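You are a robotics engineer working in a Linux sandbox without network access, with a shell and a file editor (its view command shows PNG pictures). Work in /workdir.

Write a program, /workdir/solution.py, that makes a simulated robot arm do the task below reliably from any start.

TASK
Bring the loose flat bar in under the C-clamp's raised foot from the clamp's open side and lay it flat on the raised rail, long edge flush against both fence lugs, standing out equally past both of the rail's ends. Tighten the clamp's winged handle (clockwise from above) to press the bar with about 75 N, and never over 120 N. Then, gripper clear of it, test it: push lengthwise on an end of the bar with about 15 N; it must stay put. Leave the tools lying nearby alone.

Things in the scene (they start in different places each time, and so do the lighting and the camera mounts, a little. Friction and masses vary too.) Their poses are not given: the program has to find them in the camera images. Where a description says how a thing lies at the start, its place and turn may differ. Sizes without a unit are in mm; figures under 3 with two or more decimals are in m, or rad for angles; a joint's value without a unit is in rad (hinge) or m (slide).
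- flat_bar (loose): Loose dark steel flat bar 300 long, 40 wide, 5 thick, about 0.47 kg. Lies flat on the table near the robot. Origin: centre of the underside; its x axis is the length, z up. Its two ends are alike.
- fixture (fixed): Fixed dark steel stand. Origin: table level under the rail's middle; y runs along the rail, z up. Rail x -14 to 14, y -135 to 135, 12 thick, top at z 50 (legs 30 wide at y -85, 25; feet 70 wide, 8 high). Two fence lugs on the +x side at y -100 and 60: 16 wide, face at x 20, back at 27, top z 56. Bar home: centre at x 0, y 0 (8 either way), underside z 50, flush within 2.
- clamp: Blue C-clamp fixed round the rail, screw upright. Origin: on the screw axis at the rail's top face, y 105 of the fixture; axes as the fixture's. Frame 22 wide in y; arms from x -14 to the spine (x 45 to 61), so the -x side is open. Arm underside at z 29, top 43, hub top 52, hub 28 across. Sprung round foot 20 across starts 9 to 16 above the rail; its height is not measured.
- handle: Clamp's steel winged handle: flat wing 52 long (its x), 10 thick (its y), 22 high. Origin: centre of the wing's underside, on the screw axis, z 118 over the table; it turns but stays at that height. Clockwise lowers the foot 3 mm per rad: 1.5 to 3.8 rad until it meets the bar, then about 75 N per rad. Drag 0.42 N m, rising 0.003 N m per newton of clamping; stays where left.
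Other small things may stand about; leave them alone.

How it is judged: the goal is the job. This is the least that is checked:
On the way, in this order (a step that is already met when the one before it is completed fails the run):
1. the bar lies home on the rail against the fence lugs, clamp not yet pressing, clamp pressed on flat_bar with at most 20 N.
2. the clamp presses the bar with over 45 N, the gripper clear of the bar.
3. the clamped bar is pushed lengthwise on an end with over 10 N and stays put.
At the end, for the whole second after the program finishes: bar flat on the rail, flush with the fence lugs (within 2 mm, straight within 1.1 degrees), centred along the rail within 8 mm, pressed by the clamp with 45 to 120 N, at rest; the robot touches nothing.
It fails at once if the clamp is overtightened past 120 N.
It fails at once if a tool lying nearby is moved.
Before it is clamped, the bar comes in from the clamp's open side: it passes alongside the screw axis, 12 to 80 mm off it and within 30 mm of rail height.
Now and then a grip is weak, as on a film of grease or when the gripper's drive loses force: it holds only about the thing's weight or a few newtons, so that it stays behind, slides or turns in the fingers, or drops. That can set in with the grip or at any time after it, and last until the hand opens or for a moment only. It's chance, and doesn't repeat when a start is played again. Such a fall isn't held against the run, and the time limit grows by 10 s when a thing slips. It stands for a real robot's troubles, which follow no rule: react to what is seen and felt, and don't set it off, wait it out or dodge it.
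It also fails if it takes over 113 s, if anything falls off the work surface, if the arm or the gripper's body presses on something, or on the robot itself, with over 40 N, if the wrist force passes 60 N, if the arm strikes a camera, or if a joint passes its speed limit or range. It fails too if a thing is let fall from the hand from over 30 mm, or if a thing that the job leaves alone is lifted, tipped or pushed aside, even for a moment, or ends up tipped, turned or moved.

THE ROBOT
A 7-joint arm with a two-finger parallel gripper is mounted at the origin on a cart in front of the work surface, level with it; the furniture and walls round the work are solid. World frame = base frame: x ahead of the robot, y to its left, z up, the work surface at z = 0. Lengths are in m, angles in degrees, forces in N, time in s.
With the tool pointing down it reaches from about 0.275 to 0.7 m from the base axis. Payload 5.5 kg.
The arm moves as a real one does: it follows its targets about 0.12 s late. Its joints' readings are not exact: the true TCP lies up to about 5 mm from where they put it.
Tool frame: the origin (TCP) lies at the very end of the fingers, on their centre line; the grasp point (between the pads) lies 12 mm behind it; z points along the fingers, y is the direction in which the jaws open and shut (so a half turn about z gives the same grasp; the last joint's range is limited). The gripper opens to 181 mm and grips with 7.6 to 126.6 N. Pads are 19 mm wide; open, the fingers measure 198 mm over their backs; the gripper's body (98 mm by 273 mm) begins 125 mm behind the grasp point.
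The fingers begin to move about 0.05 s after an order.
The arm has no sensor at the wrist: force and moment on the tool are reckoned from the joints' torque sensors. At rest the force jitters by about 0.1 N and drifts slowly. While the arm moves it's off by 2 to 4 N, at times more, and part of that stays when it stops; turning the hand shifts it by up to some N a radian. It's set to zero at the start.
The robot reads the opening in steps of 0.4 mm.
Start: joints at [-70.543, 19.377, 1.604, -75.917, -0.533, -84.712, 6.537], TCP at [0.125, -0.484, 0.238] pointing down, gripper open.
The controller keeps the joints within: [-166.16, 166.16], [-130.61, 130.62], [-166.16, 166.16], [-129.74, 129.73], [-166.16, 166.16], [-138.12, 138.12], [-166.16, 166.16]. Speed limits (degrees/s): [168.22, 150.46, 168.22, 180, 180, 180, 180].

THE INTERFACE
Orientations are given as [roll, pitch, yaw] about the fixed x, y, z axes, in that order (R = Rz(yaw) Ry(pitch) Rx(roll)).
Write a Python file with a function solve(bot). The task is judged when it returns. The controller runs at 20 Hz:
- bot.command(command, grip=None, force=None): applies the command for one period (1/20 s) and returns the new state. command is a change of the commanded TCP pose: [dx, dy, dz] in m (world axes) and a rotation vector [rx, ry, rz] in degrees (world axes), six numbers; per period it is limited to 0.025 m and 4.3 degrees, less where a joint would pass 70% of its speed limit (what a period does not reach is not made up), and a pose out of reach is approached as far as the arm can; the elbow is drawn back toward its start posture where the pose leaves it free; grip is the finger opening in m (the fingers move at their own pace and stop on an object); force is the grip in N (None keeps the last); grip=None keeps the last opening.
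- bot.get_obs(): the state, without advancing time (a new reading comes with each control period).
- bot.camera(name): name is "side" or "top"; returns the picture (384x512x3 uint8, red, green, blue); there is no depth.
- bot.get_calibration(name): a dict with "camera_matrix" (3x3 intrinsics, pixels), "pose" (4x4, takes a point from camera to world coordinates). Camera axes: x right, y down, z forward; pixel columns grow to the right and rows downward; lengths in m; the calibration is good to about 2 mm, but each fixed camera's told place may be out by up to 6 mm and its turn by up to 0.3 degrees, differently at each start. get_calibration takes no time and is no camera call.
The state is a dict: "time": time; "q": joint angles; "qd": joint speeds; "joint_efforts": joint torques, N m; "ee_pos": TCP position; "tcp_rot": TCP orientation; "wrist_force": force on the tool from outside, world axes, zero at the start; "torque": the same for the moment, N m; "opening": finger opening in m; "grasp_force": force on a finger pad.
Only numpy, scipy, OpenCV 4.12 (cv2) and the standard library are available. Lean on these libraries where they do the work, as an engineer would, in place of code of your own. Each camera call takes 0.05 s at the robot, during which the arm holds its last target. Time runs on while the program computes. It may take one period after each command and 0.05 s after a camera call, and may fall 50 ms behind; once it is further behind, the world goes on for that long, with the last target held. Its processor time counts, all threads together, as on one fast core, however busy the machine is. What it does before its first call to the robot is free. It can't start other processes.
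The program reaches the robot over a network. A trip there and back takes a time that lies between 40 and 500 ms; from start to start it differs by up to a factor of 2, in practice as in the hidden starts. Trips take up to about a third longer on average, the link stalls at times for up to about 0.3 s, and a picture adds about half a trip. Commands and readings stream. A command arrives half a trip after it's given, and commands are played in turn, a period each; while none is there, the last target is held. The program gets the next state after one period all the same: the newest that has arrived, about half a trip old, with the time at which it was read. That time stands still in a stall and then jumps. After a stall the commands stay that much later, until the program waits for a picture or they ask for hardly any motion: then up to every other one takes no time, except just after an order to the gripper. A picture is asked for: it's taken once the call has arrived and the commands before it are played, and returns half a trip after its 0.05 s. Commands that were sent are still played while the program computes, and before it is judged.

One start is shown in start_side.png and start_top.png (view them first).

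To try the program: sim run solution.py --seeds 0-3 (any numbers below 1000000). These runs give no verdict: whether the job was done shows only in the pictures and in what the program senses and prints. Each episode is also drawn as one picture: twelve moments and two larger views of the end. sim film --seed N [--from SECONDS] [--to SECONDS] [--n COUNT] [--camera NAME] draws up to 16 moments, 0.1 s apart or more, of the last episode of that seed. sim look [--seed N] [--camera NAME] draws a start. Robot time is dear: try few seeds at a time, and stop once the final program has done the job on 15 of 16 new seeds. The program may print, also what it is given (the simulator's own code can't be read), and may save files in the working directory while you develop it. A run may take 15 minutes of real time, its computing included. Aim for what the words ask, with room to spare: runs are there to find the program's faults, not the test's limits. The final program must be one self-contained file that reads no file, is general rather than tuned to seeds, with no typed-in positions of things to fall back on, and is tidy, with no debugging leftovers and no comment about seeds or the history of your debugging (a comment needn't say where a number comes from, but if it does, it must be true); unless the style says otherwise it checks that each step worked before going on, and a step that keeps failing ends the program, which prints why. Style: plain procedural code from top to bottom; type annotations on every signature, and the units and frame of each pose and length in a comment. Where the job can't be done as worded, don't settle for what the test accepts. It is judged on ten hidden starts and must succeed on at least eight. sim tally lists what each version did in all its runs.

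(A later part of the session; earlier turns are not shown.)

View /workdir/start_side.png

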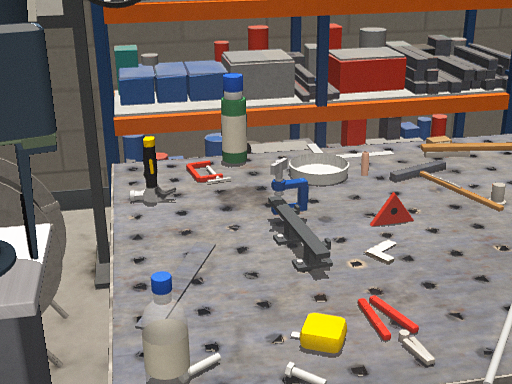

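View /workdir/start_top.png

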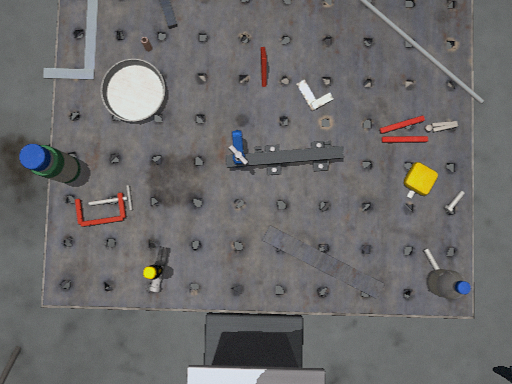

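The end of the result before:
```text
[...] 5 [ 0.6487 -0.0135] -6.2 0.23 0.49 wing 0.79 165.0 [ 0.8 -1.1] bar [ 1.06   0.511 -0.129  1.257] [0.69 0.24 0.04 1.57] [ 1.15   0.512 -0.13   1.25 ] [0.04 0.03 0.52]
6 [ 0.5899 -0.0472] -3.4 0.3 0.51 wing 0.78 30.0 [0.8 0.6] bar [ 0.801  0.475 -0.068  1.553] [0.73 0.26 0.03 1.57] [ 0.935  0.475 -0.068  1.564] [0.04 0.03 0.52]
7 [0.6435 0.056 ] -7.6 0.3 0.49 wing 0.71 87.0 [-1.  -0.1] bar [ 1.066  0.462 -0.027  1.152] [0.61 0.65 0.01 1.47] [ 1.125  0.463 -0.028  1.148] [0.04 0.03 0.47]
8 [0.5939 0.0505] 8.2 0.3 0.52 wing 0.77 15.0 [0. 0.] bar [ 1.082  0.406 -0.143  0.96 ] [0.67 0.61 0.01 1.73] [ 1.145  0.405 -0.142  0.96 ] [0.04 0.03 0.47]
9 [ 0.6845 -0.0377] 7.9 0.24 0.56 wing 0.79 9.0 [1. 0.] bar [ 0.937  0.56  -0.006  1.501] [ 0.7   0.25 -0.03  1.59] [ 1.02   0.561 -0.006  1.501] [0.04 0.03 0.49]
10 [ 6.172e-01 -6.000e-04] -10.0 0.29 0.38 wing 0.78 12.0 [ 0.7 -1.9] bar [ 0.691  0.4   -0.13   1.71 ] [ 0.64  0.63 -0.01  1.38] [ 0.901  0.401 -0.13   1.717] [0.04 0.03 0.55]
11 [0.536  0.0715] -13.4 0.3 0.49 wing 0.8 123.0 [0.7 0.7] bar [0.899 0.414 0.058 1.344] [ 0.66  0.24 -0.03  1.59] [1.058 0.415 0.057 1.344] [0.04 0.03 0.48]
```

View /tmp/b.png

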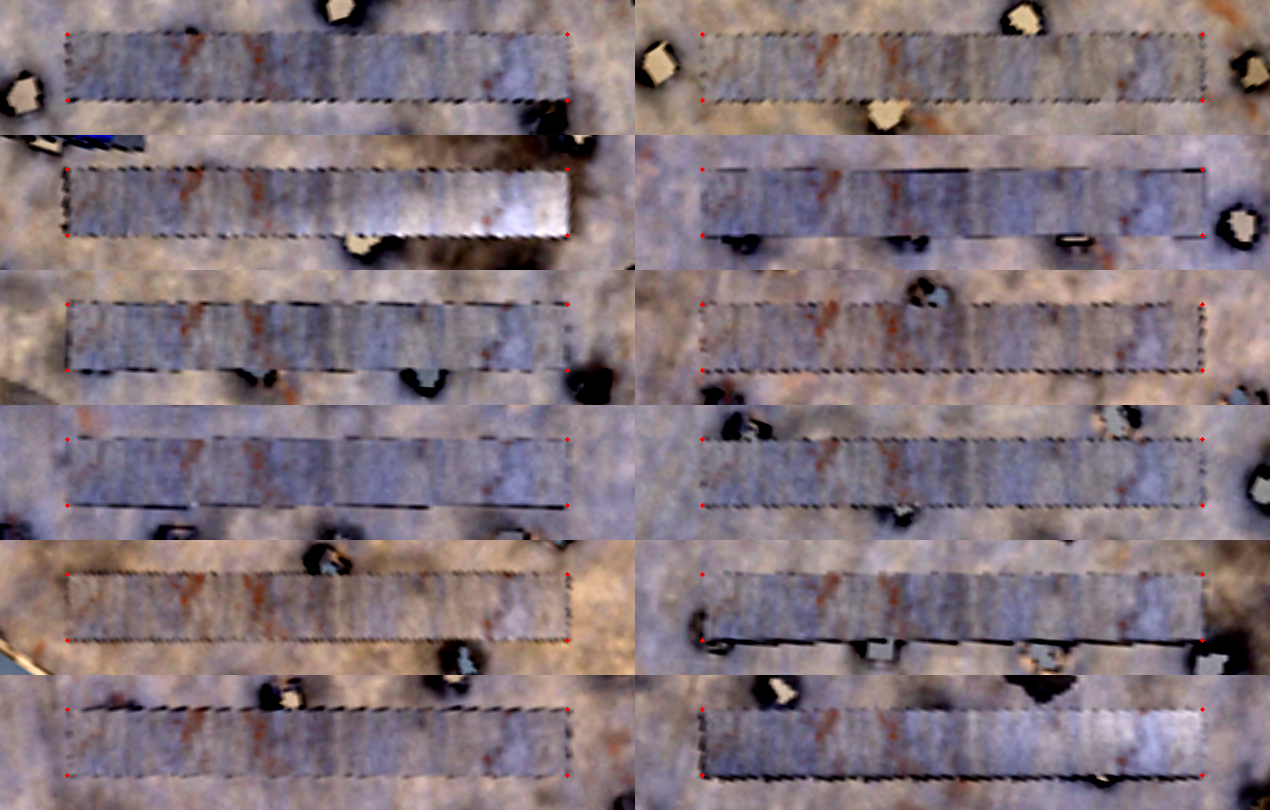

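```bash
cd /workdir; sed '/^if __name__/,$d' dev/vis.py > dev/e1.py; cat >> dev/e1.py <<'E'
from scipy.spatial.transform import Rotation as Rot
import pickle
def solve(bot):
    log=[];tag=['']
    img=np.mean([bot.camera('top') for _ in range(1)],0).astype(np.float32);cal=bot.get_calibration('top')
    fx,_,_=find_fixture(img,cal);w=find_wing(img,cal,fx)[1]
    o=bot.get_obs();T=np.r_[o['ee_pos'],np.radians(o['tcp_rot'][2])]
    def step(d=np.zeros(4),g=None,f=None):
        T[:]+=d;o=bot.command([*d[:3],0,0,np.degrees(d[3])],g,f)
        log.append((tag[0],T.copy(),o));return o
    def move(p,v=.3,wv=1.3,g=None,f=None):
        d=np.array(p)-T;n=int(max(1.5*np.linalg.norm(d[:3])/v,1.5*abs(d[3])/wv,np.sqrt(6*np.linalg.norm(d[:3])/1.0))*20)+2
        s=np.linspace(0,1,n+1);s=3*s*s-2*s**3
        for k in np.diff(s): step(d*k,g,f)
    def wait(n,g=None,f=None):
        for _ in range(n): o=step(g=g,f=f)
        return o
    def W(x,y): return fx[:2]+rot2(fx[2])@[x,y]
    tag[0]='go'
    move([*T[:2],.33,T[3]],g=.08,f=8)
    yaw=(w+np.pi/2)%np.pi-np.pi/2
    move([.45,-.15,.30,-.7]);move([*W(0,.105),.18,yaw]);o=wait(10);print(fx,w,T,o)
    tag[0]='down';move([*W(0,.105),.126,yaw],v=.1);wait(12)
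    tag[0]='pinch';o=wait(30,0,7.6);print(o)
    n=np.array([np.sin(yaw),-np.cos(yaw)]);sg=np.sign(o['wrist_force'][:2]@n)
    tag[0]='null'
    for _ in range(40): step(np.r_[n*sg*.00025,0,0])
    wait(10)
    tag[0]='open';wait(16,.08)
    tag[0]='turn';move([*T[:3],yaw-np.pi/2]);wait(12)
    tag[0]='pinch2';o=wait(30,0,7.6);print(o)
    tag[0]='open';wait(16,.08)
    tag[0]='go';move([*T[:2],.18,T[3]]);move([*W(0,-.02),.18,fx[2]-np.pi/2],g=.01);move([*W(0,-.02),.06,fx[2]-np.pi/2]);o=wait(12)
    f0=o['wrist_force'][2];tag[0]='touch'
    for _ in range(100):
        o=step(np.array([0,0,-.0002,0]))
        if o['wrist_force'][2]-f0>6:break
    wait(15)
    tag[0]='up'
    for _ in range(20): step(np.array([0,0,.0002,0]))
    wait(10)
    pickle.dump(log,open('/workdir/data/log.pkl','wb'))
E
sim run dev/e1.py --seeds 0
cat > dev/plot.py <<'E'
import pickle,numpy as np,sys
import matplotlib;matplotlib.use('Agg');import matplotlib.pyplot as P
L=pickle.load(open(sys.argv[1],'rb'))
t=np.array([l[2]['time'] for l in L]);g=lambda k:np.array([l[2][k] for l in L]);T=np.array([l[1] for l in L])
m=(t>=float(sys.argv[2]))&(t<=float(sys.argv[3])) if len(sys.argv)>2 else t>-1
f,a=P.subplots(6,1,figsize=(18,13),sharex=True)
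a[0].plot(t[m],g('wrist_force')[m]);a[1].plot(t[m],g('torque')[m]);a[2].plot(t[m],np.clip((g('ee_pos')-T[:,:3])[m]*1e3,-6,6));a[3].plot(t[m],g('opening')[m]*1e3);a[3].plot(t[m],g('grasp_force')[m]);a[4].plot(t[m],g('q')[m]);a[5].plot(t[m],g('joint_efforts')[m,6])
for i in range(1,len(L)):
    if L[i][0]!=L[i-1][0] and m[i]:
        for x in a:x.axvline(t[i],c='k',lw=.4)
        a[0].text(t[i],a[0].get_ylim()[1],L[i][0],rotation=45)
for x in a:x.grid()
P.tight_layout();P.savefig('/tmp/p.png',dpi=90)
E
python3 dev/plot.py data/log.pkl
```

```text
seed 0: ran (27.41 s, 0.07 s of it while the program computed)
  peaks (forces smoothed over 0.04 s; joint_speed as a share of its limit): {'wrist_N': 25.12, 'joint_speed': 0.72}
  printed:
    [ 6.86808749e-01 -6.62160253e-04 -2.45995058e-01] 1.6755160819145565 [ 0.71237851  0.10117687  0.18       -1.46607657] {'time': 6.0583, 'q': array([   6.52833267,   54.49025558,   27.98449766,  -21.8611291 ,
            -23.5131694 , -105.99138769,  100.95111307]), 'qd': array([-0.03307314, -0.1644993 ,  2.20144229,  0.07352297, -1.71547036,
           -0.37957668,  0.63982433]), 'joint_efforts': array([  -5.60004986, -140.40365903,   14.11172492,   34.09772988,
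             -7.89345974,   -4.69857587,    0.88830484]), 'ee_pos': array([0.71178313, 0.10033058, 0.1775617 ]), 'tcp_rot': array([ 1.79785104e+02, -1.70168900e-01, -8.39990485e+01]), 'wrist_force': array([ 0.92820517,  0.12733049, -1.83286873]), 'torque': array([ 0.05774361, -0.10737507,  0.01133045]), 'grasp_force': 0.0, 'opening': 0.079875}
    {'time': 9.0583, 'q': array([  6.00862484,  52.6172564 ,  20.70938549, -35.14846445,
           -16.3618971 , -93.99119406, 101.7620668 ]), 'qd': array([ 0.27900237,  0.13042473, -0.78342526,  0.39518404,  0.46808835,
           -0.03081751, -0.23142859]), 'joint_efforts': array([ 13.71463112, -61.61588052, -20.3076841 ,  48.92615928,
             3.73911083,   2.49211079,  -0.74200154]), 'ee_pos': array([0.71179169, 0.10084831, 0.1261718 ]), 'tcp_rot': array([ 1.79940992e+02, -1.52705446e-02, -8.39790077e+01]), 'wrist_force': array([-14.05244199,  -1.77587883,   7.38140457]), 'torque': array([-0.49507596,  4.11853337,  0.11845524]), 'grasp_force': 7.606126070022583, 'opening': 0.0142}
    {'time': 16.35, 'q': array([ 15.94347946,  71.37463152, -58.88736906, -19.35742852,
            55.57619896, -98.65690011, 166.06681973]), 'qd': array([-0.04846042,  0.01592627, -0.00368529, -0.04692596, -0.03750581,
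            0.00716906, -0.06005322]), 'joint_efforts': array([ -6.36828056, -73.25953205,   5.81773784,  36.73825486,
             5.4250607 ,  -2.81646021,   1.22604694]), 'ee_pos': array([0.69764806, 0.09357184, 0.12372605]), 'tcp_rot': array([ 179.29724988,   -0.51108701, -166.69081159]), 'wrist_force': array([ -1.43013018, -10.13202464,   3.69798621]), 'torque': array([-1.61964599,  0.97553957,  0.61096186]), 'grasp_force': 8.256809393351432, 'opening': 0.034435}
seed 0 drawn, picture: /workdir/pics/film_13_0.png
1 run
Traceback (most recent call last):
  File "/workdir/dev/plot.py", line 2, in <module>
    import matplotlib;matplotlib.use('Agg');import matplotlib.pyplot as P
    ^^^^^^^^^^^^^^^^^
ModuleNotFoundError: No module named 'matplotlib'
```

```bash
cd /workdir; cat > dev/plot.py <<'E'
import pickle,numpy as np,sys,cv2
L=pickle.load(open(sys.argv[1],'rb'))
if len(sys.argv)>2: L=[l for l in L if float(sys.argv[2])<=l[2]['time']<=float(sys.argv[3])]
t=np.array([l[2]['time'] for l in L]);g=lambda k:np.array([l[2][k] for l in L]);T=np.array([l[1] for l in L])
rows=[('F',g('wrist_force')),('M',g('torque')[:,:2]),('Mz',g('torque')[:,2:]),('err mm',np.clip((g('ee_pos')-T[:,:3])*1e3,-4,4)),('open,gf',np.c_[g('opening')*1e3,g('grasp_force')]),('q',g('q'))]
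W,H=1700,200;im=np.full((H*len(rows)+30,W+60,3),255,np.uint8)
C=[(0,0,220),(0,150,0),(220,0,0),(0,150,200),(200,0,200),(150,150,0),(0,0,0)]
X=50+(t-t[0])/(t[-1]-t[0])*W
tx=lambda s,x,y,c=(0,0,0):cv2.putText(im,s,(int(x),int(y)),0,.4,c,1,cv2.LINE_AA)
for s in range(int(t[0])+1,int(t[-1])+1,max(1,int((t[-1]-t[0])/40))): tx(str(s),np.interp(s,t,X),H*len(rows)+20)
k=0
for i in range(1,len(L)):
    if L[i][0]!=L[i-1][0]: cv2.line(im,(int(X[i]),0),(int(X[i]),H*len(rows)),(190,190,190));tx(L[i][0],X[i],10+12*(k%3));k+=1
for r,(n,y) in enumerate(rows):
    lo,hi=y.min(),y.max()+1e-6;Y=lambda v:r*H+H-8-(v-lo)/(hi-lo)*(H-16)
    st=10**np.floor(np.log10((hi-lo)/2));st*=(1 if (hi-lo)/st<9 else 2)
    for v in np.arange(np.ceil(lo/st)*st,hi,st): cv2.line(im,(50,int(Y(v))),(W+50,int(Y(v))),(225,225,225));tx(f'{v:.3g}' if abs(v)>1e-9 else '0',0,Y(v)+4)
    tx(n,60,r*H+50);cv2.line(im,(0,r*H),(W+60,r*H),(0,0,0))
    for j in range(y.shape[1]): cv2.polylines(im,[np.c_[X,Y(y[:,j])].astype(np.int32)],False,C[j],1,cv2.LINE_AA)
cv2.imwrite('/tmp/p.png',im)
E
python3 dev/plot.py data/log.pkl
```

View /tmp/p.png

View /workdir/pics/film_13_0.png

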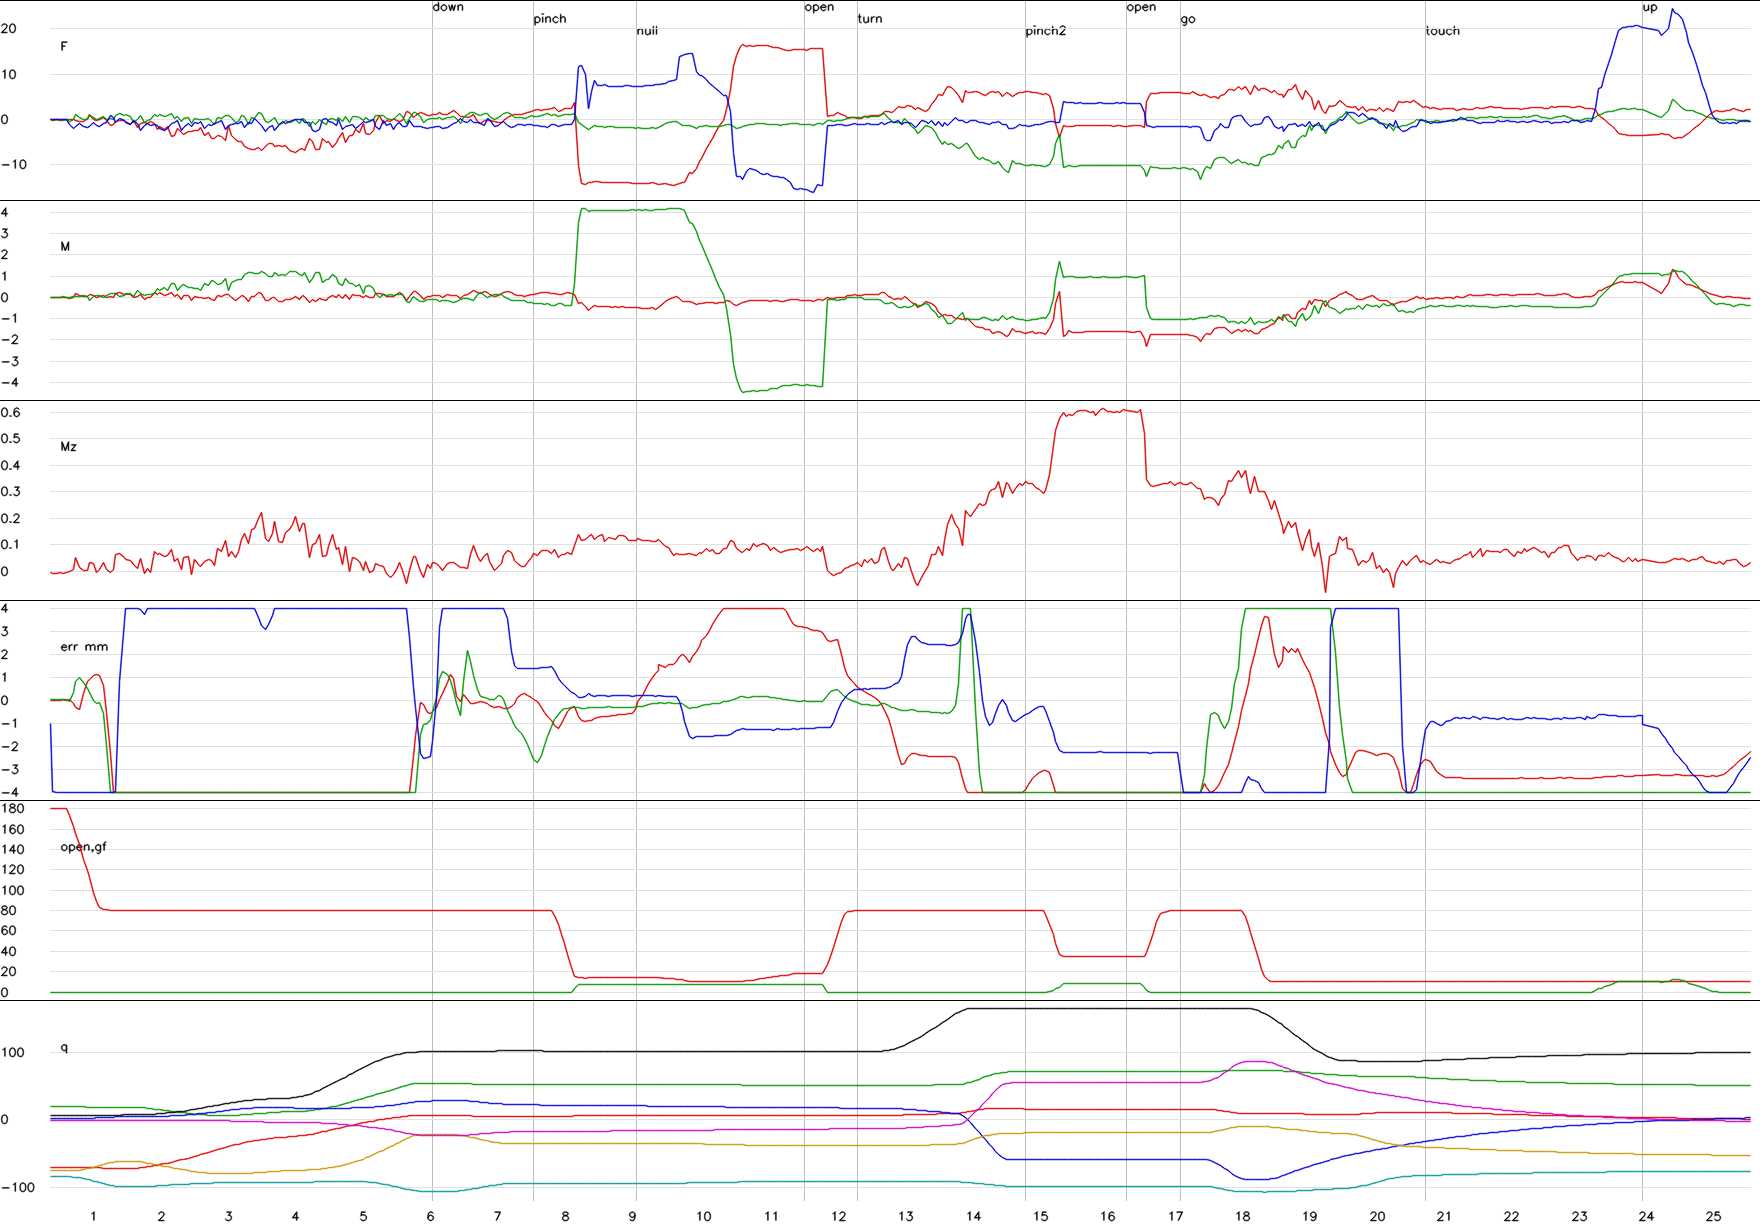

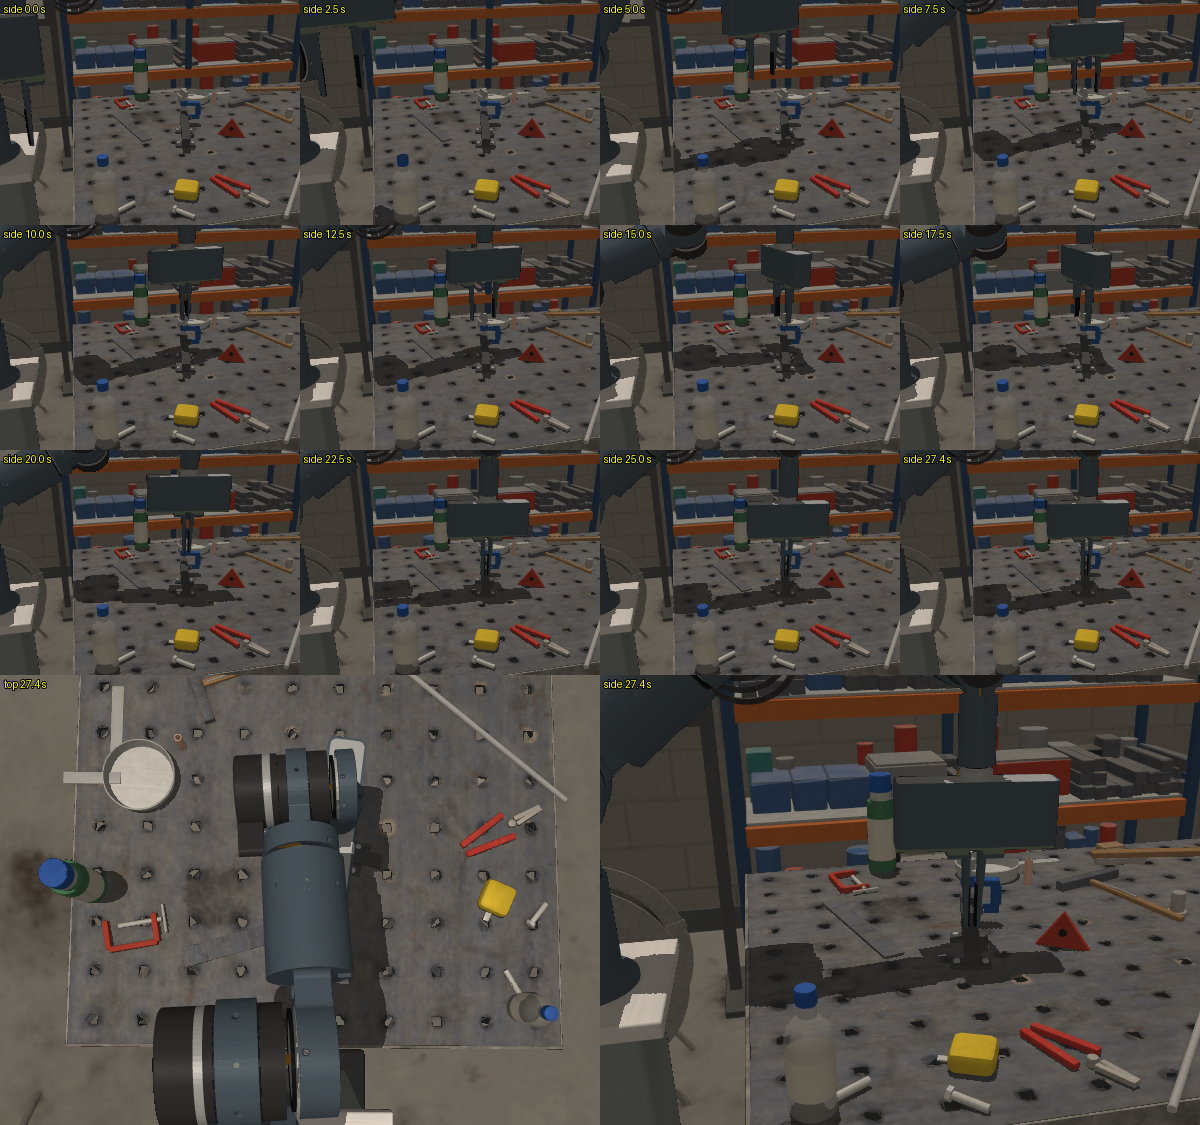

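```bash
cd /workdir; cat > dev/pr.py <<'E'
import pickle,numpy as np,sys
np.set_printoptions(precision=2,suppress=True,linewidth=220)
L=pickle.load(open(sys.argv[1],'rb'))
st=int(sys.argv[4]) if len(sys.argv)>4 else 1
for g,T,o in [l for l in L if float(sys.argv[2])<=l[2]['time']<=float(sys.argv[3])][::st]:
    print(g,f"{o['time']:.2f}",T[:3]*1e3,o['ee_pos']*1e3,o['tcp_rot'],o['wrist_force'],o['torque'],f"{o['opening']*1e3:.1f} {o['grasp_force']:.1f} {o['joint_efforts'][6]:.2f}")
E
python3 dev/pr.py data/log.pkl 5.5 13.2 2;python3 dev/pr.py data/log.pkl 22.9 26 2
```

```text
go 5.51 [711.89 100.71 180.22] [683.1   68.75 194.68] [180.    -0.34 -79.25] [ 0.32 -0.01 -2.13] [ 0.03  0.07 -0.01] 79.9 0.0 0.90
go 5.60 [712.38 101.18 180.  ] [693.99  79.22 189.5 ] [180.    -0.35 -81.01] [-0.46  1.3  -0.58] [0.23 0.13 0.03] 79.9 0.0 0.92
go 5.71 [712.38 101.18 180.  ] [703.92  89.01 184.38] [179.99  -0.35 -82.62] [ 1.71 -0.79 -1.44] [-0.12 -0.19 -0.05] 79.9 0.0 0.79
go 5.81 [712.38 101.18 180.  ] [709.9   95.6  180.53] [179.97  -0.27 -83.57] [ 0.5   1.61 -1.44] [0.28 0.03 0.06] 79.9 0.0 0.87
go 5.91 [712.38 101.18 180.  ] [712.26  99.66 177.66] [179.89  -0.11 -83.94] [ 1.48  0.62 -1.42] [ 0.09 -0.18  0.  ] 79.9 0.0 0.86
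go 6.01 [712.38 101.18 180.  ] [711.85 100.16 177.51] [179.79  -0.15 -84.  ] [ 0.86  0.08 -2.08] [ 0.04 -0.11  0.03] 79.9 0.0 0.89
down 6.09 [712.38 101.18 179.52] [711.87 100.63 177.73] [179.8   -0.16 -83.99] [ 1.05  0.31 -1.8 ] [ 0.09 -0.09  0.03] 79.9 0.0 0.91
down 6.20 [712.38 101.18 176.  ] [712.39 102.09 179.16] [179.95  -0.07 -83.93] [ 1.58  0.36 -1.54] [ 0.07 -0.21  0.02] 79.9 0.0 0.90
down 6.31 [712.38 101.18 169.81] [713.16 102.3  181.03] [-179.86    0.01  -83.97] [ 1.15  0.56 -1.65] [ 0.12 -0.13  0.03] 79.9 0.0 0.92
down 6.41 [712.38 101.18 161.85] [713.31 101.58 181.86] [-179.81    0.05  -84.06] [ 2.05  0.62 -0.8 ] [ 0.11 -0.25  0.03] 79.9 0.0 0.95
down 6.51 [712.38 101.18 153.  ] [712.31 100.51 179.41] [180.    -0.1  -84.03] [ 0.69 -0.94  0.28] [-0.05 -0.11  0.02] 79.9 0.0 0.92
down 6.61 [712.38 101.18 144.15] [712.39 103.35 173.79] [179.99   0.13 -83.82] [ 0.48  1.16 -0.54] [ 0.15 -0.05  0.01] 79.9 0.0 0.91
down 6.70 [712.38 101.18 136.19] [712.22 102.24 167.97] [179.97   0.01 -83.85] [ 1.02  1.63 -0.54] [ 0.3  -0.13  0.1 ] 79.9 0.0 1.00
down 6.81 [712.38 101.18 130.  ] [712.29 101.34 159.72] [179.99  -0.06 -83.89] [-0.88  0.86 -0.91] [0.19 0.21 0.04] 79.9 0.0 0.93
down 6.91 [712.38 101.18 126.48] [712.21 101.25 151.07] [179.99  -0.07 -83.88] [-0.17  1.33  0.33] [ 0.23 -0.    0.07] 79.9 0.0 0.95
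down 7.01 [712.38 101.18 126.  ] [712.05 101.2  142.53] [179.97  -0.08 -83.87] [-0.42 -0.04 -1.46] [0.04 0.13 0.01] 79.9 0.0 0.88
down 7.11 [712.38 101.18 126.  ] [712.06 101.34 134.89] [179.96  -0.04 -83.89] [-0.57  0.99 -0.74] [0.17 0.11 0.03] 79.9 0.0 0.90
down 7.21 [712.38 101.18 126.  ] [712.01 100.73 129.53] [179.95  -0.05 -83.96] [ 0.51  1.48 -1.23] [ 0.27 -0.07  0.08] 79.9 0.0 0.93
down 7.31 [712.38 101.18 126.  ] [712.24 100.09 127.48] [179.99  -0.05 -84.04] [ 1.16  0.52 -1.44] [ 0.12 -0.14  0.04] 79.9 0.0 0.79
down 7.41 [712.38 101.18 126.  ] [712.64  99.72 127.35] [-179.96   -0.02  -84.13] [ 1.13  0.4  -1.05] [ 0.08 -0.16  0.02] 79.9 0.0 0.39
down 7.50 [712.38 101.18 126.  ] [712.58  99.23 127.36] [-179.96   -0.01  -84.2 ] [ 1.61  0.43 -1.07] [ 0.1  -0.23  0.03] 79.9 0.0 -0.02
pinch 7.59 [712.38 101.18 126.  ] [712.42  98.57 127.37] [-179.97   -0.02  -84.28] [ 1.91  0.58 -1.24] [ 0.15 -0.27  0.07] 79.9 0.0 -0.51
pinch 7.71 [712.38 101.18 126.  ] [712.04  98.76 127.4 ] [180.    -0.04 -84.23] [ 2.08  0.99 -1.51] [ 0.22 -0.29  0.08] 79.9 0.0 -0.76
pinch 7.80 [712.38 101.18 126.  ] [711.67  99.61 127.4 ] [179.98  -0.05 -84.11] [ 2.27  1.33 -1.65] [ 0.24 -0.3   0.08] 79.9 0.0 -0.79
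pinch 7.91 [712.38 101.18 126.  ] [711.27 100.33 127.28] [179.95  -0.06 -84.01] [ 2.6   1.1  -1.17] [ 0.2  -0.4   0.08] 75.3 0.0 -0.80
pinch 8.01 [712.38 101.18 126.  ] [711.37 100.71 126.76] [179.94  -0.05 -83.98] [ 2.07  0.8  -1.26] [ 0.16 -0.3   0.06] 56.4 0.0 -0.84
pinch 8.10 [712.38 101.18 126.  ] [711.89 100.83 126.49] [179.97  -0.02 -83.99] [ 2.53  1.19 -1.13] [ 0.23 -0.38  0.07] 36.6 0.0 -0.80
pinch 8.20 [712.38 101.18 126.  ] [712.1  100.86 126.27] [179.97  -0.01 -84.  ] [3.7  1.25 0.12] [0.12 0.64 0.1 ] 14.9 3.5 -0.81
pinch 8.31 [712.38 101.18 126.  ] [711.49 100.81 126.12] [179.9   -0.02 -83.98] [-14.09  -1.05  11.99] [-0.26  4.18  0.12] 13.8 7.6 -0.76
pinch 8.40 [712.38 101.18 126.  ] [711.5  100.83 126.27] [179.91  -0.02 -83.97] [-13.87  -2.17   2.4 ] [-0.6   4.04  0.13] 13.8 7.6 -0.75
pinch 8.50 [712.38 101.18 126.  ] [711.56 100.83 126.17] [179.91  -0.02 -83.97] [-13.73  -1.41   8.65] [-0.38  4.08  0.12] 13.8 7.6 -0.71
pinch 8.61 [712.38 101.18 126.  ] [711.64 100.84 126.18] [179.92  -0.02 -83.98] [-13.86  -1.63   7.54] [-0.44  4.08  0.14] 14.2 7.6 -0.75
pinch 8.70 [712.38 101.18 126.  ] [711.66 100.88 126.16] [179.93  -0.01 -83.98] [-13.86  -1.62   7.35] [-0.45  4.08  0.13] 14.2 7.6 -0.75
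pinch 8.81 [712.38 101.18 126.  ] [711.72 100.83 126.18] [179.93  -0.02 -83.98] [-13.84  -1.66   7.39] [-0.45  4.08  0.12] 14.2 7.6 -0.76
pinch 8.91 [712.38 101.18 126.  ] [711.74 100.86 126.18] [179.94  -0.01 -83.98] [-13.85  -1.66   7.35] [-0.45  4.07  0.14] 14.2 7.6 -0.75
pinch 9.00 [712.38 101.18 126.  ] [711.78 100.86 126.2 ] [179.94  -0.01 -83.98] [-13.94  -1.74   7.41] [-0.48  4.1   0.12] 14.2 7.6 -0.74
null 9.12 [712.13 101.15 126.  ] [711.81 100.86 126.19] [179.94  -0.01 -83.98] [-14.03  -1.9    7.3 ] [-0.49  4.11  0.12] 14.2 7.6 -0.74
null 9.21 [711.63 101.1  126.  ] [711.84 100.83 126.18] [179.95  -0.01 -83.98] [-14.05  -1.91   7.36] [-0.5   4.1   0.12] 14.6 7.6 -0.77
null 9.30 [711.14 101.05 126.  ] [711.86 100.85 126.18] [179.95  -0.02 -83.98] [-14.01  -1.9    7.47] [-0.51  4.11  0.12] 14.6 7.6 -0.76
null 9.41 [710.64 100.99 126.  ] [711.78 100.86 126.17] [179.94  -0.01 -83.98] [-14.08  -2.06   7.67] [-0.55  4.11  0.11] 14.2 7.6 -0.75
null 9.45 [710.14 100.94 126.  ] [711.67 100.81 126.18] [179.94  -0.   -84.  ] [-14.24  -1.85   7.7 ] [-0.49  4.14  0.12] 14.2 7.6 -0.75
null 9.59 [709.64 100.89 126.  ] [711.2  100.78 126.15] [179.89   0.05 -84.06] [-14.28  -0.61   8.33] [-0.11  4.19  0.09] 13.1 7.6 -0.75
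null 9.71 [709.15 100.84 126.  ] [710.83 100.7  126.14] [179.86   0.08 -84.11] [-14.25  -0.32   8.77] [0.03 4.19 0.07] 12.4 7.6 -0.81
null 9.80 [708.65 100.78 126.  ] [710.62 100.62 125.49] [179.84   0.08 -84.12] [-13.97  -1.22  14.16] [-0.18  4.14  0.06] 12.1 7.5 -0.80
null 9.91 [708.15 100.73 126.  ] [709.79 100.36 124.41] [179.75   0.06 -84.13] [-11.67  -1.3   14.51] [-0.21  3.51  0.07] 10.3 7.4 -0.78
null 10.01 [707.65 100.68 126.  ] [709.76 100.37 124.4 ] [179.81   0.07 -84.13] [-10.73  -1.88  10.5 ] [-0.34  3.1   0.06] 10.3 7.6 -0.82
null 10.08 [707.16 100.63 126.  ] [709.73 100.39 124.4 ] [179.85   0.07 -84.13] [-8.58 -1.44  9.79] [-0.27  2.5   0.07] 10.3 7.6 -0.82
null 10.21 [706.66 100.58 126.  ] [709.69 100.38 124.4 ] [179.92   0.07 -84.13] [-5.29 -1.43  8.04] [-0.24  1.58  0.08] 10.3 7.6 -0.81
null 10.30 [706.16 100.52 126.  ] [709.66 100.38 124.44] [179.97   0.08 -84.14] [-2.81 -1.53  6.85] [-0.27  0.9   0.07] 10.3 7.6 -0.81
null 10.41 [705.67 100.47 126.  ] [709.64 100.39 124.45] [-179.96    0.08  -84.14] [-0.14 -1.34  5.34] [-0.23  0.12  0.09] 10.3 7.6 -0.80
null 10.51 [705.17 100.42 126.  ] [709.55 100.38 124.49] [-179.89    0.08  -84.13] [ 6.6  -1.02  1.82] [-0.19 -1.76  0.11] 10.3 7.6 -0.79
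null 10.60 [704.67 100.37 126.  ] [709.43 100.44 124.66] [-179.81    0.06  -84.09] [ 14.24  -1.87 -12.56] [-0.38 -3.83  0.09] 10.3 7.5 -0.80
null 10.69 [704.17 100.31 126.  ] [709.37 100.46 124.76] [-179.75    0.07  -84.09] [ 16.58  -1.5  -13.28] [-0.25 -4.45  0.07] 10.3 7.5 -0.81
null 10.80 [703.68 100.26 126.  ] [708.96 100.38 124.7 ] [-179.74    0.08  -84.1 ] [ 16.28  -1.15 -10.87] [-0.16 -4.41  0.08] 11.4 7.5 -0.81
null 10.90 [703.18 100.21 126.  ] [708.47 100.38 124.7 ] [-179.74    0.08  -84.1 ] [ 16.25  -0.96 -11.24] [-0.16 -4.4   0.09] 12.1 7.5 -0.78
null 11.00 [702.68 100.16 126.  ] [707.96 100.32 124.71] [-179.74    0.08  -84.1 ] [ 16.44  -0.86 -12.12] [-0.12 -4.38  0.11] 13.1 7.5 -0.79
null 11.11 [702.43 100.13 126.  ] [707.43 100.25 124.72] [-179.74    0.08  -84.1 ] [ 16.04  -1.19 -12.4 ] [-0.19 -4.31  0.08] 14.2 7.5 -0.82
null 11.21 [702.43 100.13 126.  ] [706.96 100.19 124.74] [-179.74    0.08  -84.1 ] [ 15.94  -1.09 -12.62] [-0.16 -4.27  0.08] 15.3 7.5 -0.80
null 11.30 [702.43 100.13 126.  ] [706.47 100.16 124.71] [-179.74    0.08  -84.1 ] [ 15.42  -1.19 -12.82] [-0.17 -4.16  0.07] 16.3 7.5 -0.80
null 11.41 [702.43 100.13 126.  ] [705.94 100.12 124.73] [-179.74    0.08  -84.1 ] [ 15.33  -0.83 -13.85] [-0.08 -4.13  0.08] 17.4 7.5 -0.79
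null 11.51 [702.43 100.13 126.  ] [705.61 100.09 124.71] [-179.76    0.07  -84.09] [ 15.36  -0.96 -15.44] [-0.11 -4.1   0.09] 18.1 7.5 -0.82
open 11.61 [702.43 100.13 126.  ] [705.6  100.09 124.75] [-179.75    0.07  -84.09] [ 15.41  -1.07 -15.46] [-0.15 -4.12  0.09] 18.1 7.5 -0.79
open 11.71 [702.43 100.13 126.  ] [705.51 100.08 124.77] [-179.76    0.07  -84.09] [ 15.59  -1.12 -15.9 ] [-0.16 -4.14  0.08] 18.1 7.5 -0.80
open 11.81 [702.43 100.13 126.  ] [705.44 100.06 124.79] [-179.76    0.07  -84.09] [ 15.77  -0.85 -14.38] [-0.1  -4.17  0.09] 18.5 7.6 -0.80
open 11.88 [702.43 100.13 126.  ] [705.38 100.07 124.79] [-179.77    0.07  -84.08] [ 15.74  -1.02 -14.54] [-0.13 -4.19  0.09] 18.5 7.5 -0.80
open 12.00 [702.43 100.13 126.  ] [704.97 100.49 124.81] [-179.8     0.1   -84.08] [ 0.89 -0.26 -1.41] [-0.04 -0.09 -0.01] 35.1 0.0 -0.90
open 12.10 [702.43 100.13 126.  ] [705.05 100.6  125.51] [-179.76    0.09  -84.07] [ 1.47 -0.16 -1.04] [-0.03 -0.16 -0.01] 56.4 0.0 -1.03
open 12.21 [702.43 100.13 126.  ] [703.85 100.29 126.09] [-179.86    0.05  -84.02] [ 0.83 -0.05 -1.36] [ 0.02 -0.09  0.01] 76.3 0.0 -0.87
open 12.31 [702.43 100.13 126.  ] [703.27 100.11 126.39] [-179.9     0.03  -84.02] [ 0.43  0.47 -1.14] [ 0.1  -0.02  0.02] 79.5 0.0 -0.92
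turn 12.41 [702.43 100.13 126.  ] [702.99 100.02 126.45] [-179.93    0.02  -84.03] [ 0.15  0.47 -1.14] [0.1  0.01 0.03] 79.9 0.0 -1.04
turn 12.51 [702.43 100.13 126.  ] [702.8   99.93 126.49] [-179.95    0.01  -84.  ] [ 0.77  0.57 -1.05] [ 0.12 -0.08  0.05] 79.9 0.0 -0.82
turn 12.61 [702.43 100.13 126.  ] [702.62  99.9  126.49] [-179.97    0.    -84.01] [ 0.83  0.63 -1.04] [ 0.13 -0.08  0.05] 79.9 0.0 -0.88
turn 12.71 [702.43 100.13 126.  ] [702.41  99.91 126.51] [-179.99    0.    -84.02] [ 0.92  0.69 -0.99] [ 0.15 -0.11  0.04] 79.9 0.0 0.92
turn 12.81 [702.43 100.13 126.  ] [701.98  99.96 126.51] [179.97   0.   -84.95] [ 1.85  1.42 -1.1 ] [ 0.24 -0.26  0.09] 79.9 0.0 1.16
turn 12.91 [702.43 100.13 126.  ] [701.21  99.8  126.61] [179.92  -0.03 -86.87] [ 1.57 -0.13 -0.51] [ 0.   -0.24  0.01] 79.9 0.0 1.18
turn 13.01 [702.43 100.13 126.  ] [700.03  99.7  126.77] [179.84  -0.08 -89.94] [ 2.93 -0.55 -0.16] [-0.06 -0.48  0.03] 79.9 0.0 1.24
turn 13.10 [702.43 100.13 126.  ] [699.68  99.68 127.78] [179.87  -0.1  -93.7 ] [ 2.75  0.16 -0.54] [ 0.05 -0.45  0.05] 79.9 0.0 1.30
touch 22.96 [681.94 -20.06  51.4 ] [678.55 -27.43  50.59] [179.45  -0.37 -96.8 ] [ 2.78  0.53 -0.56] [ 0.12 -0.49  0.1 ] 9.9 0.0 0.98
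touch 23.06 [681.94 -20.06  51.  ] [678.54 -27.44  50.18] [179.45  -0.37 -96.81] [ 2.64 -0.17 -0.28] [-0.01 -0.47  0.06] 9.9 0.0 0.94
touch 23.14 [681.94 -20.06  50.6 ] [678.55 -27.47  49.86] [179.45  -0.37 -96.81] [ 2.9  -0.24 -0.54] [-0.02 -0.49  0.05] 9.9 0.0 0.91
touch 23.23 [681.94 -20.06  50.2 ] [678.54 -27.42  49.47] [179.45  -0.37 -96.81] [ 2.39  0.17 -0.22] [ 0.05 -0.41  0.06] 9.9 0.0 0.92
touch 23.36 [681.94 -20.06  49.8 ] [678.55 -27.44  49.02] [179.45  -0.37 -96.8 ] [2.14 0.41 2.37] [ 0.14 -0.34  0.04] 9.9 1.5 0.93
touch 23.46 [681.94 -20.06  49.6 ] [678.58 -27.45  48.96] [179.46  -0.38 -96.8 ] [0.46 1.1  6.98] [0.34 0.09 0.06] 9.9 3.7 0.96
touch 23.56 [681.94 -20.06  49.6 ] [678.6  -27.45  48.92] [179.47  -0.38 -96.8 ] [-0.79  1.69 12.46] [0.51 0.41 0.07] 9.9 6.5 0.98
touch 23.66 [681.94 -20.06  49.6 ] [678.63 -27.44  48.91] [179.48  -0.38 -96.79] [-2.28  2.07 17.45] [0.65 0.79 0.05] 9.9 9.0 0.95
touch 23.76 [681.94 -20.06  49.6 ] [678.64 -27.43  48.89] [179.49  -0.38 -96.79] [-3.2   2.37 20.35] [0.73 1.04 0.04] 9.9 10.4 0.95
touch 23.86 [681.94 -20.06  49.6 ] [678.63 -27.4   48.88] [179.49  -0.38 -96.79] [-3.43  2.32 20.44] [0.72 1.08 0.05] 9.9 10.5 0.95
touch 23.96 [681.94 -20.06  49.6 ] [678.66 -27.43  48.9 ] [179.5   -0.38 -96.79] [-3.44  2.45 20.68] [0.74 1.12 0.05] 9.9 10.6 0.96
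touch 24.06 [681.94 -20.06  49.6 ] [678.66 -27.39  48.92] [179.5   -0.38 -96.79] [-3.47  2.23 20.36] [0.69 1.12 0.05] 9.9 10.5 0.97
touch 24.06 [681.94 -20.06  49.6 ] [678.66 -27.39  48.92] [179.5   -0.38 -96.79] [-3.47  2.23 20.36] [0.69 1.12 0.05] 9.9 10.5 0.97
up 24.06 [681.94 -20.06  50.  ] [678.66 -27.39  48.92] [179.5   -0.38 -96.79] [-3.47  2.23 20.36] [0.69 1.12 0.05] 9.9 10.5 0.97
up 24.35 [681.94 -20.06  50.4 ] [678.65 -27.36  48.93] [179.5   -0.37 -96.78] [-3.05  0.4  18.45] [0.19 1.03 0.03] 9.9 9.5 0.91
up 24.44 [681.94 -20.06  50.8 ] [678.65 -27.38  48.93] [179.5   -0.36 -96.79] [-3.35  1.98 20.07] [0.65 1.07 0.04] 9.9 10.2 0.94
up 24.54 [681.94 -20.06  51.2 ] [678.68 -27.39  48.91] [179.5   -0.38 -96.8 ] [-4.18  4.28 23.6 ] [1.27 1.28 0.05] 9.9 12.1 0.98
up 24.65 [681.94 -20.06  51.6 ] [678.65 -27.36  48.92] [179.49  -0.4  -96.78] [-3.95  2.42 22.19] [0.73 1.2  0.05] 9.9 11.3 0.96
up 24.75 [681.94 -20.06  52.  ] [678.68 -27.37  48.98] [179.5   -0.39 -96.78] [-3.01  1.9  17.09] [0.59 0.96 0.04] 9.9 8.8 0.94
up 24.86 [681.94 -20.06  52.4 ] [678.66 -27.34  49.02] [179.49  -0.38 -96.79] [-1.5   1.53 12.14] [0.47 0.59 0.05] 9.9 6.3 0.94
up 24.96 [681.94 -20.06  52.8 ] [678.66 -27.29  49.05] [179.48  -0.37 -96.79] [-0.39  1.02  7.5 ] [0.33 0.26 0.06] 9.9 4.0 0.93
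up 25.06 [681.94 -20.06  53.2 ] [678.63 -27.34  49.11] [179.47  -0.37 -96.8 ] [1.02 0.37 2.94] [ 0.18 -0.08  0.04] 9.9 1.7 0.94
up 25.16 [681.94 -20.06  53.6 ] [678.61 -27.31  49.18] [179.46  -0.36 -96.8 ] [ 1.94  0.18 -0.2 ] [ 0.09 -0.32  0.03] 9.9 0.2 0.93
up 25.26 [681.94 -20.06  53.6 ] [678.69 -27.42  49.35] [179.47  -0.37 -96.8 ] [ 1.87 -0.22 -0.76] [-0.01 -0.31  0.02] 9.9 0.0 0.90
up 25.36 [681.94 -20.06  53.6 ] [678.91 -27.48  49.76] [179.49  -0.37 -96.81] [ 2.02  0.01 -0.87] [ 0.04 -0.32  0.04] 9.9 0.0 0.91
up 25.46 [681.94 -20.06  53.6 ] [679.19 -27.43  50.24] [179.53  -0.36 -96.81] [ 2.19 -0.15 -0.79] [ 0.01 -0.38  0.04] 9.9 0.0 0.92
up 25.56 [681.94 -20.06  53.6 ] [679.44 -27.43  50.68] [179.56  -0.35 -96.81] [ 1.86 -0.36 -0.29] [-0.04 -0.33  0.02] 9.9 0.0 0.90
up 25.66 [681.94 -20.06  53.6 ] [679.68 -27.39  51.09] [179.59  -0.35 -96.81] [ 2.23 -0.34 -0.32] [-0.04 -0.38  0.03] 9.9 0.0 0.91
```

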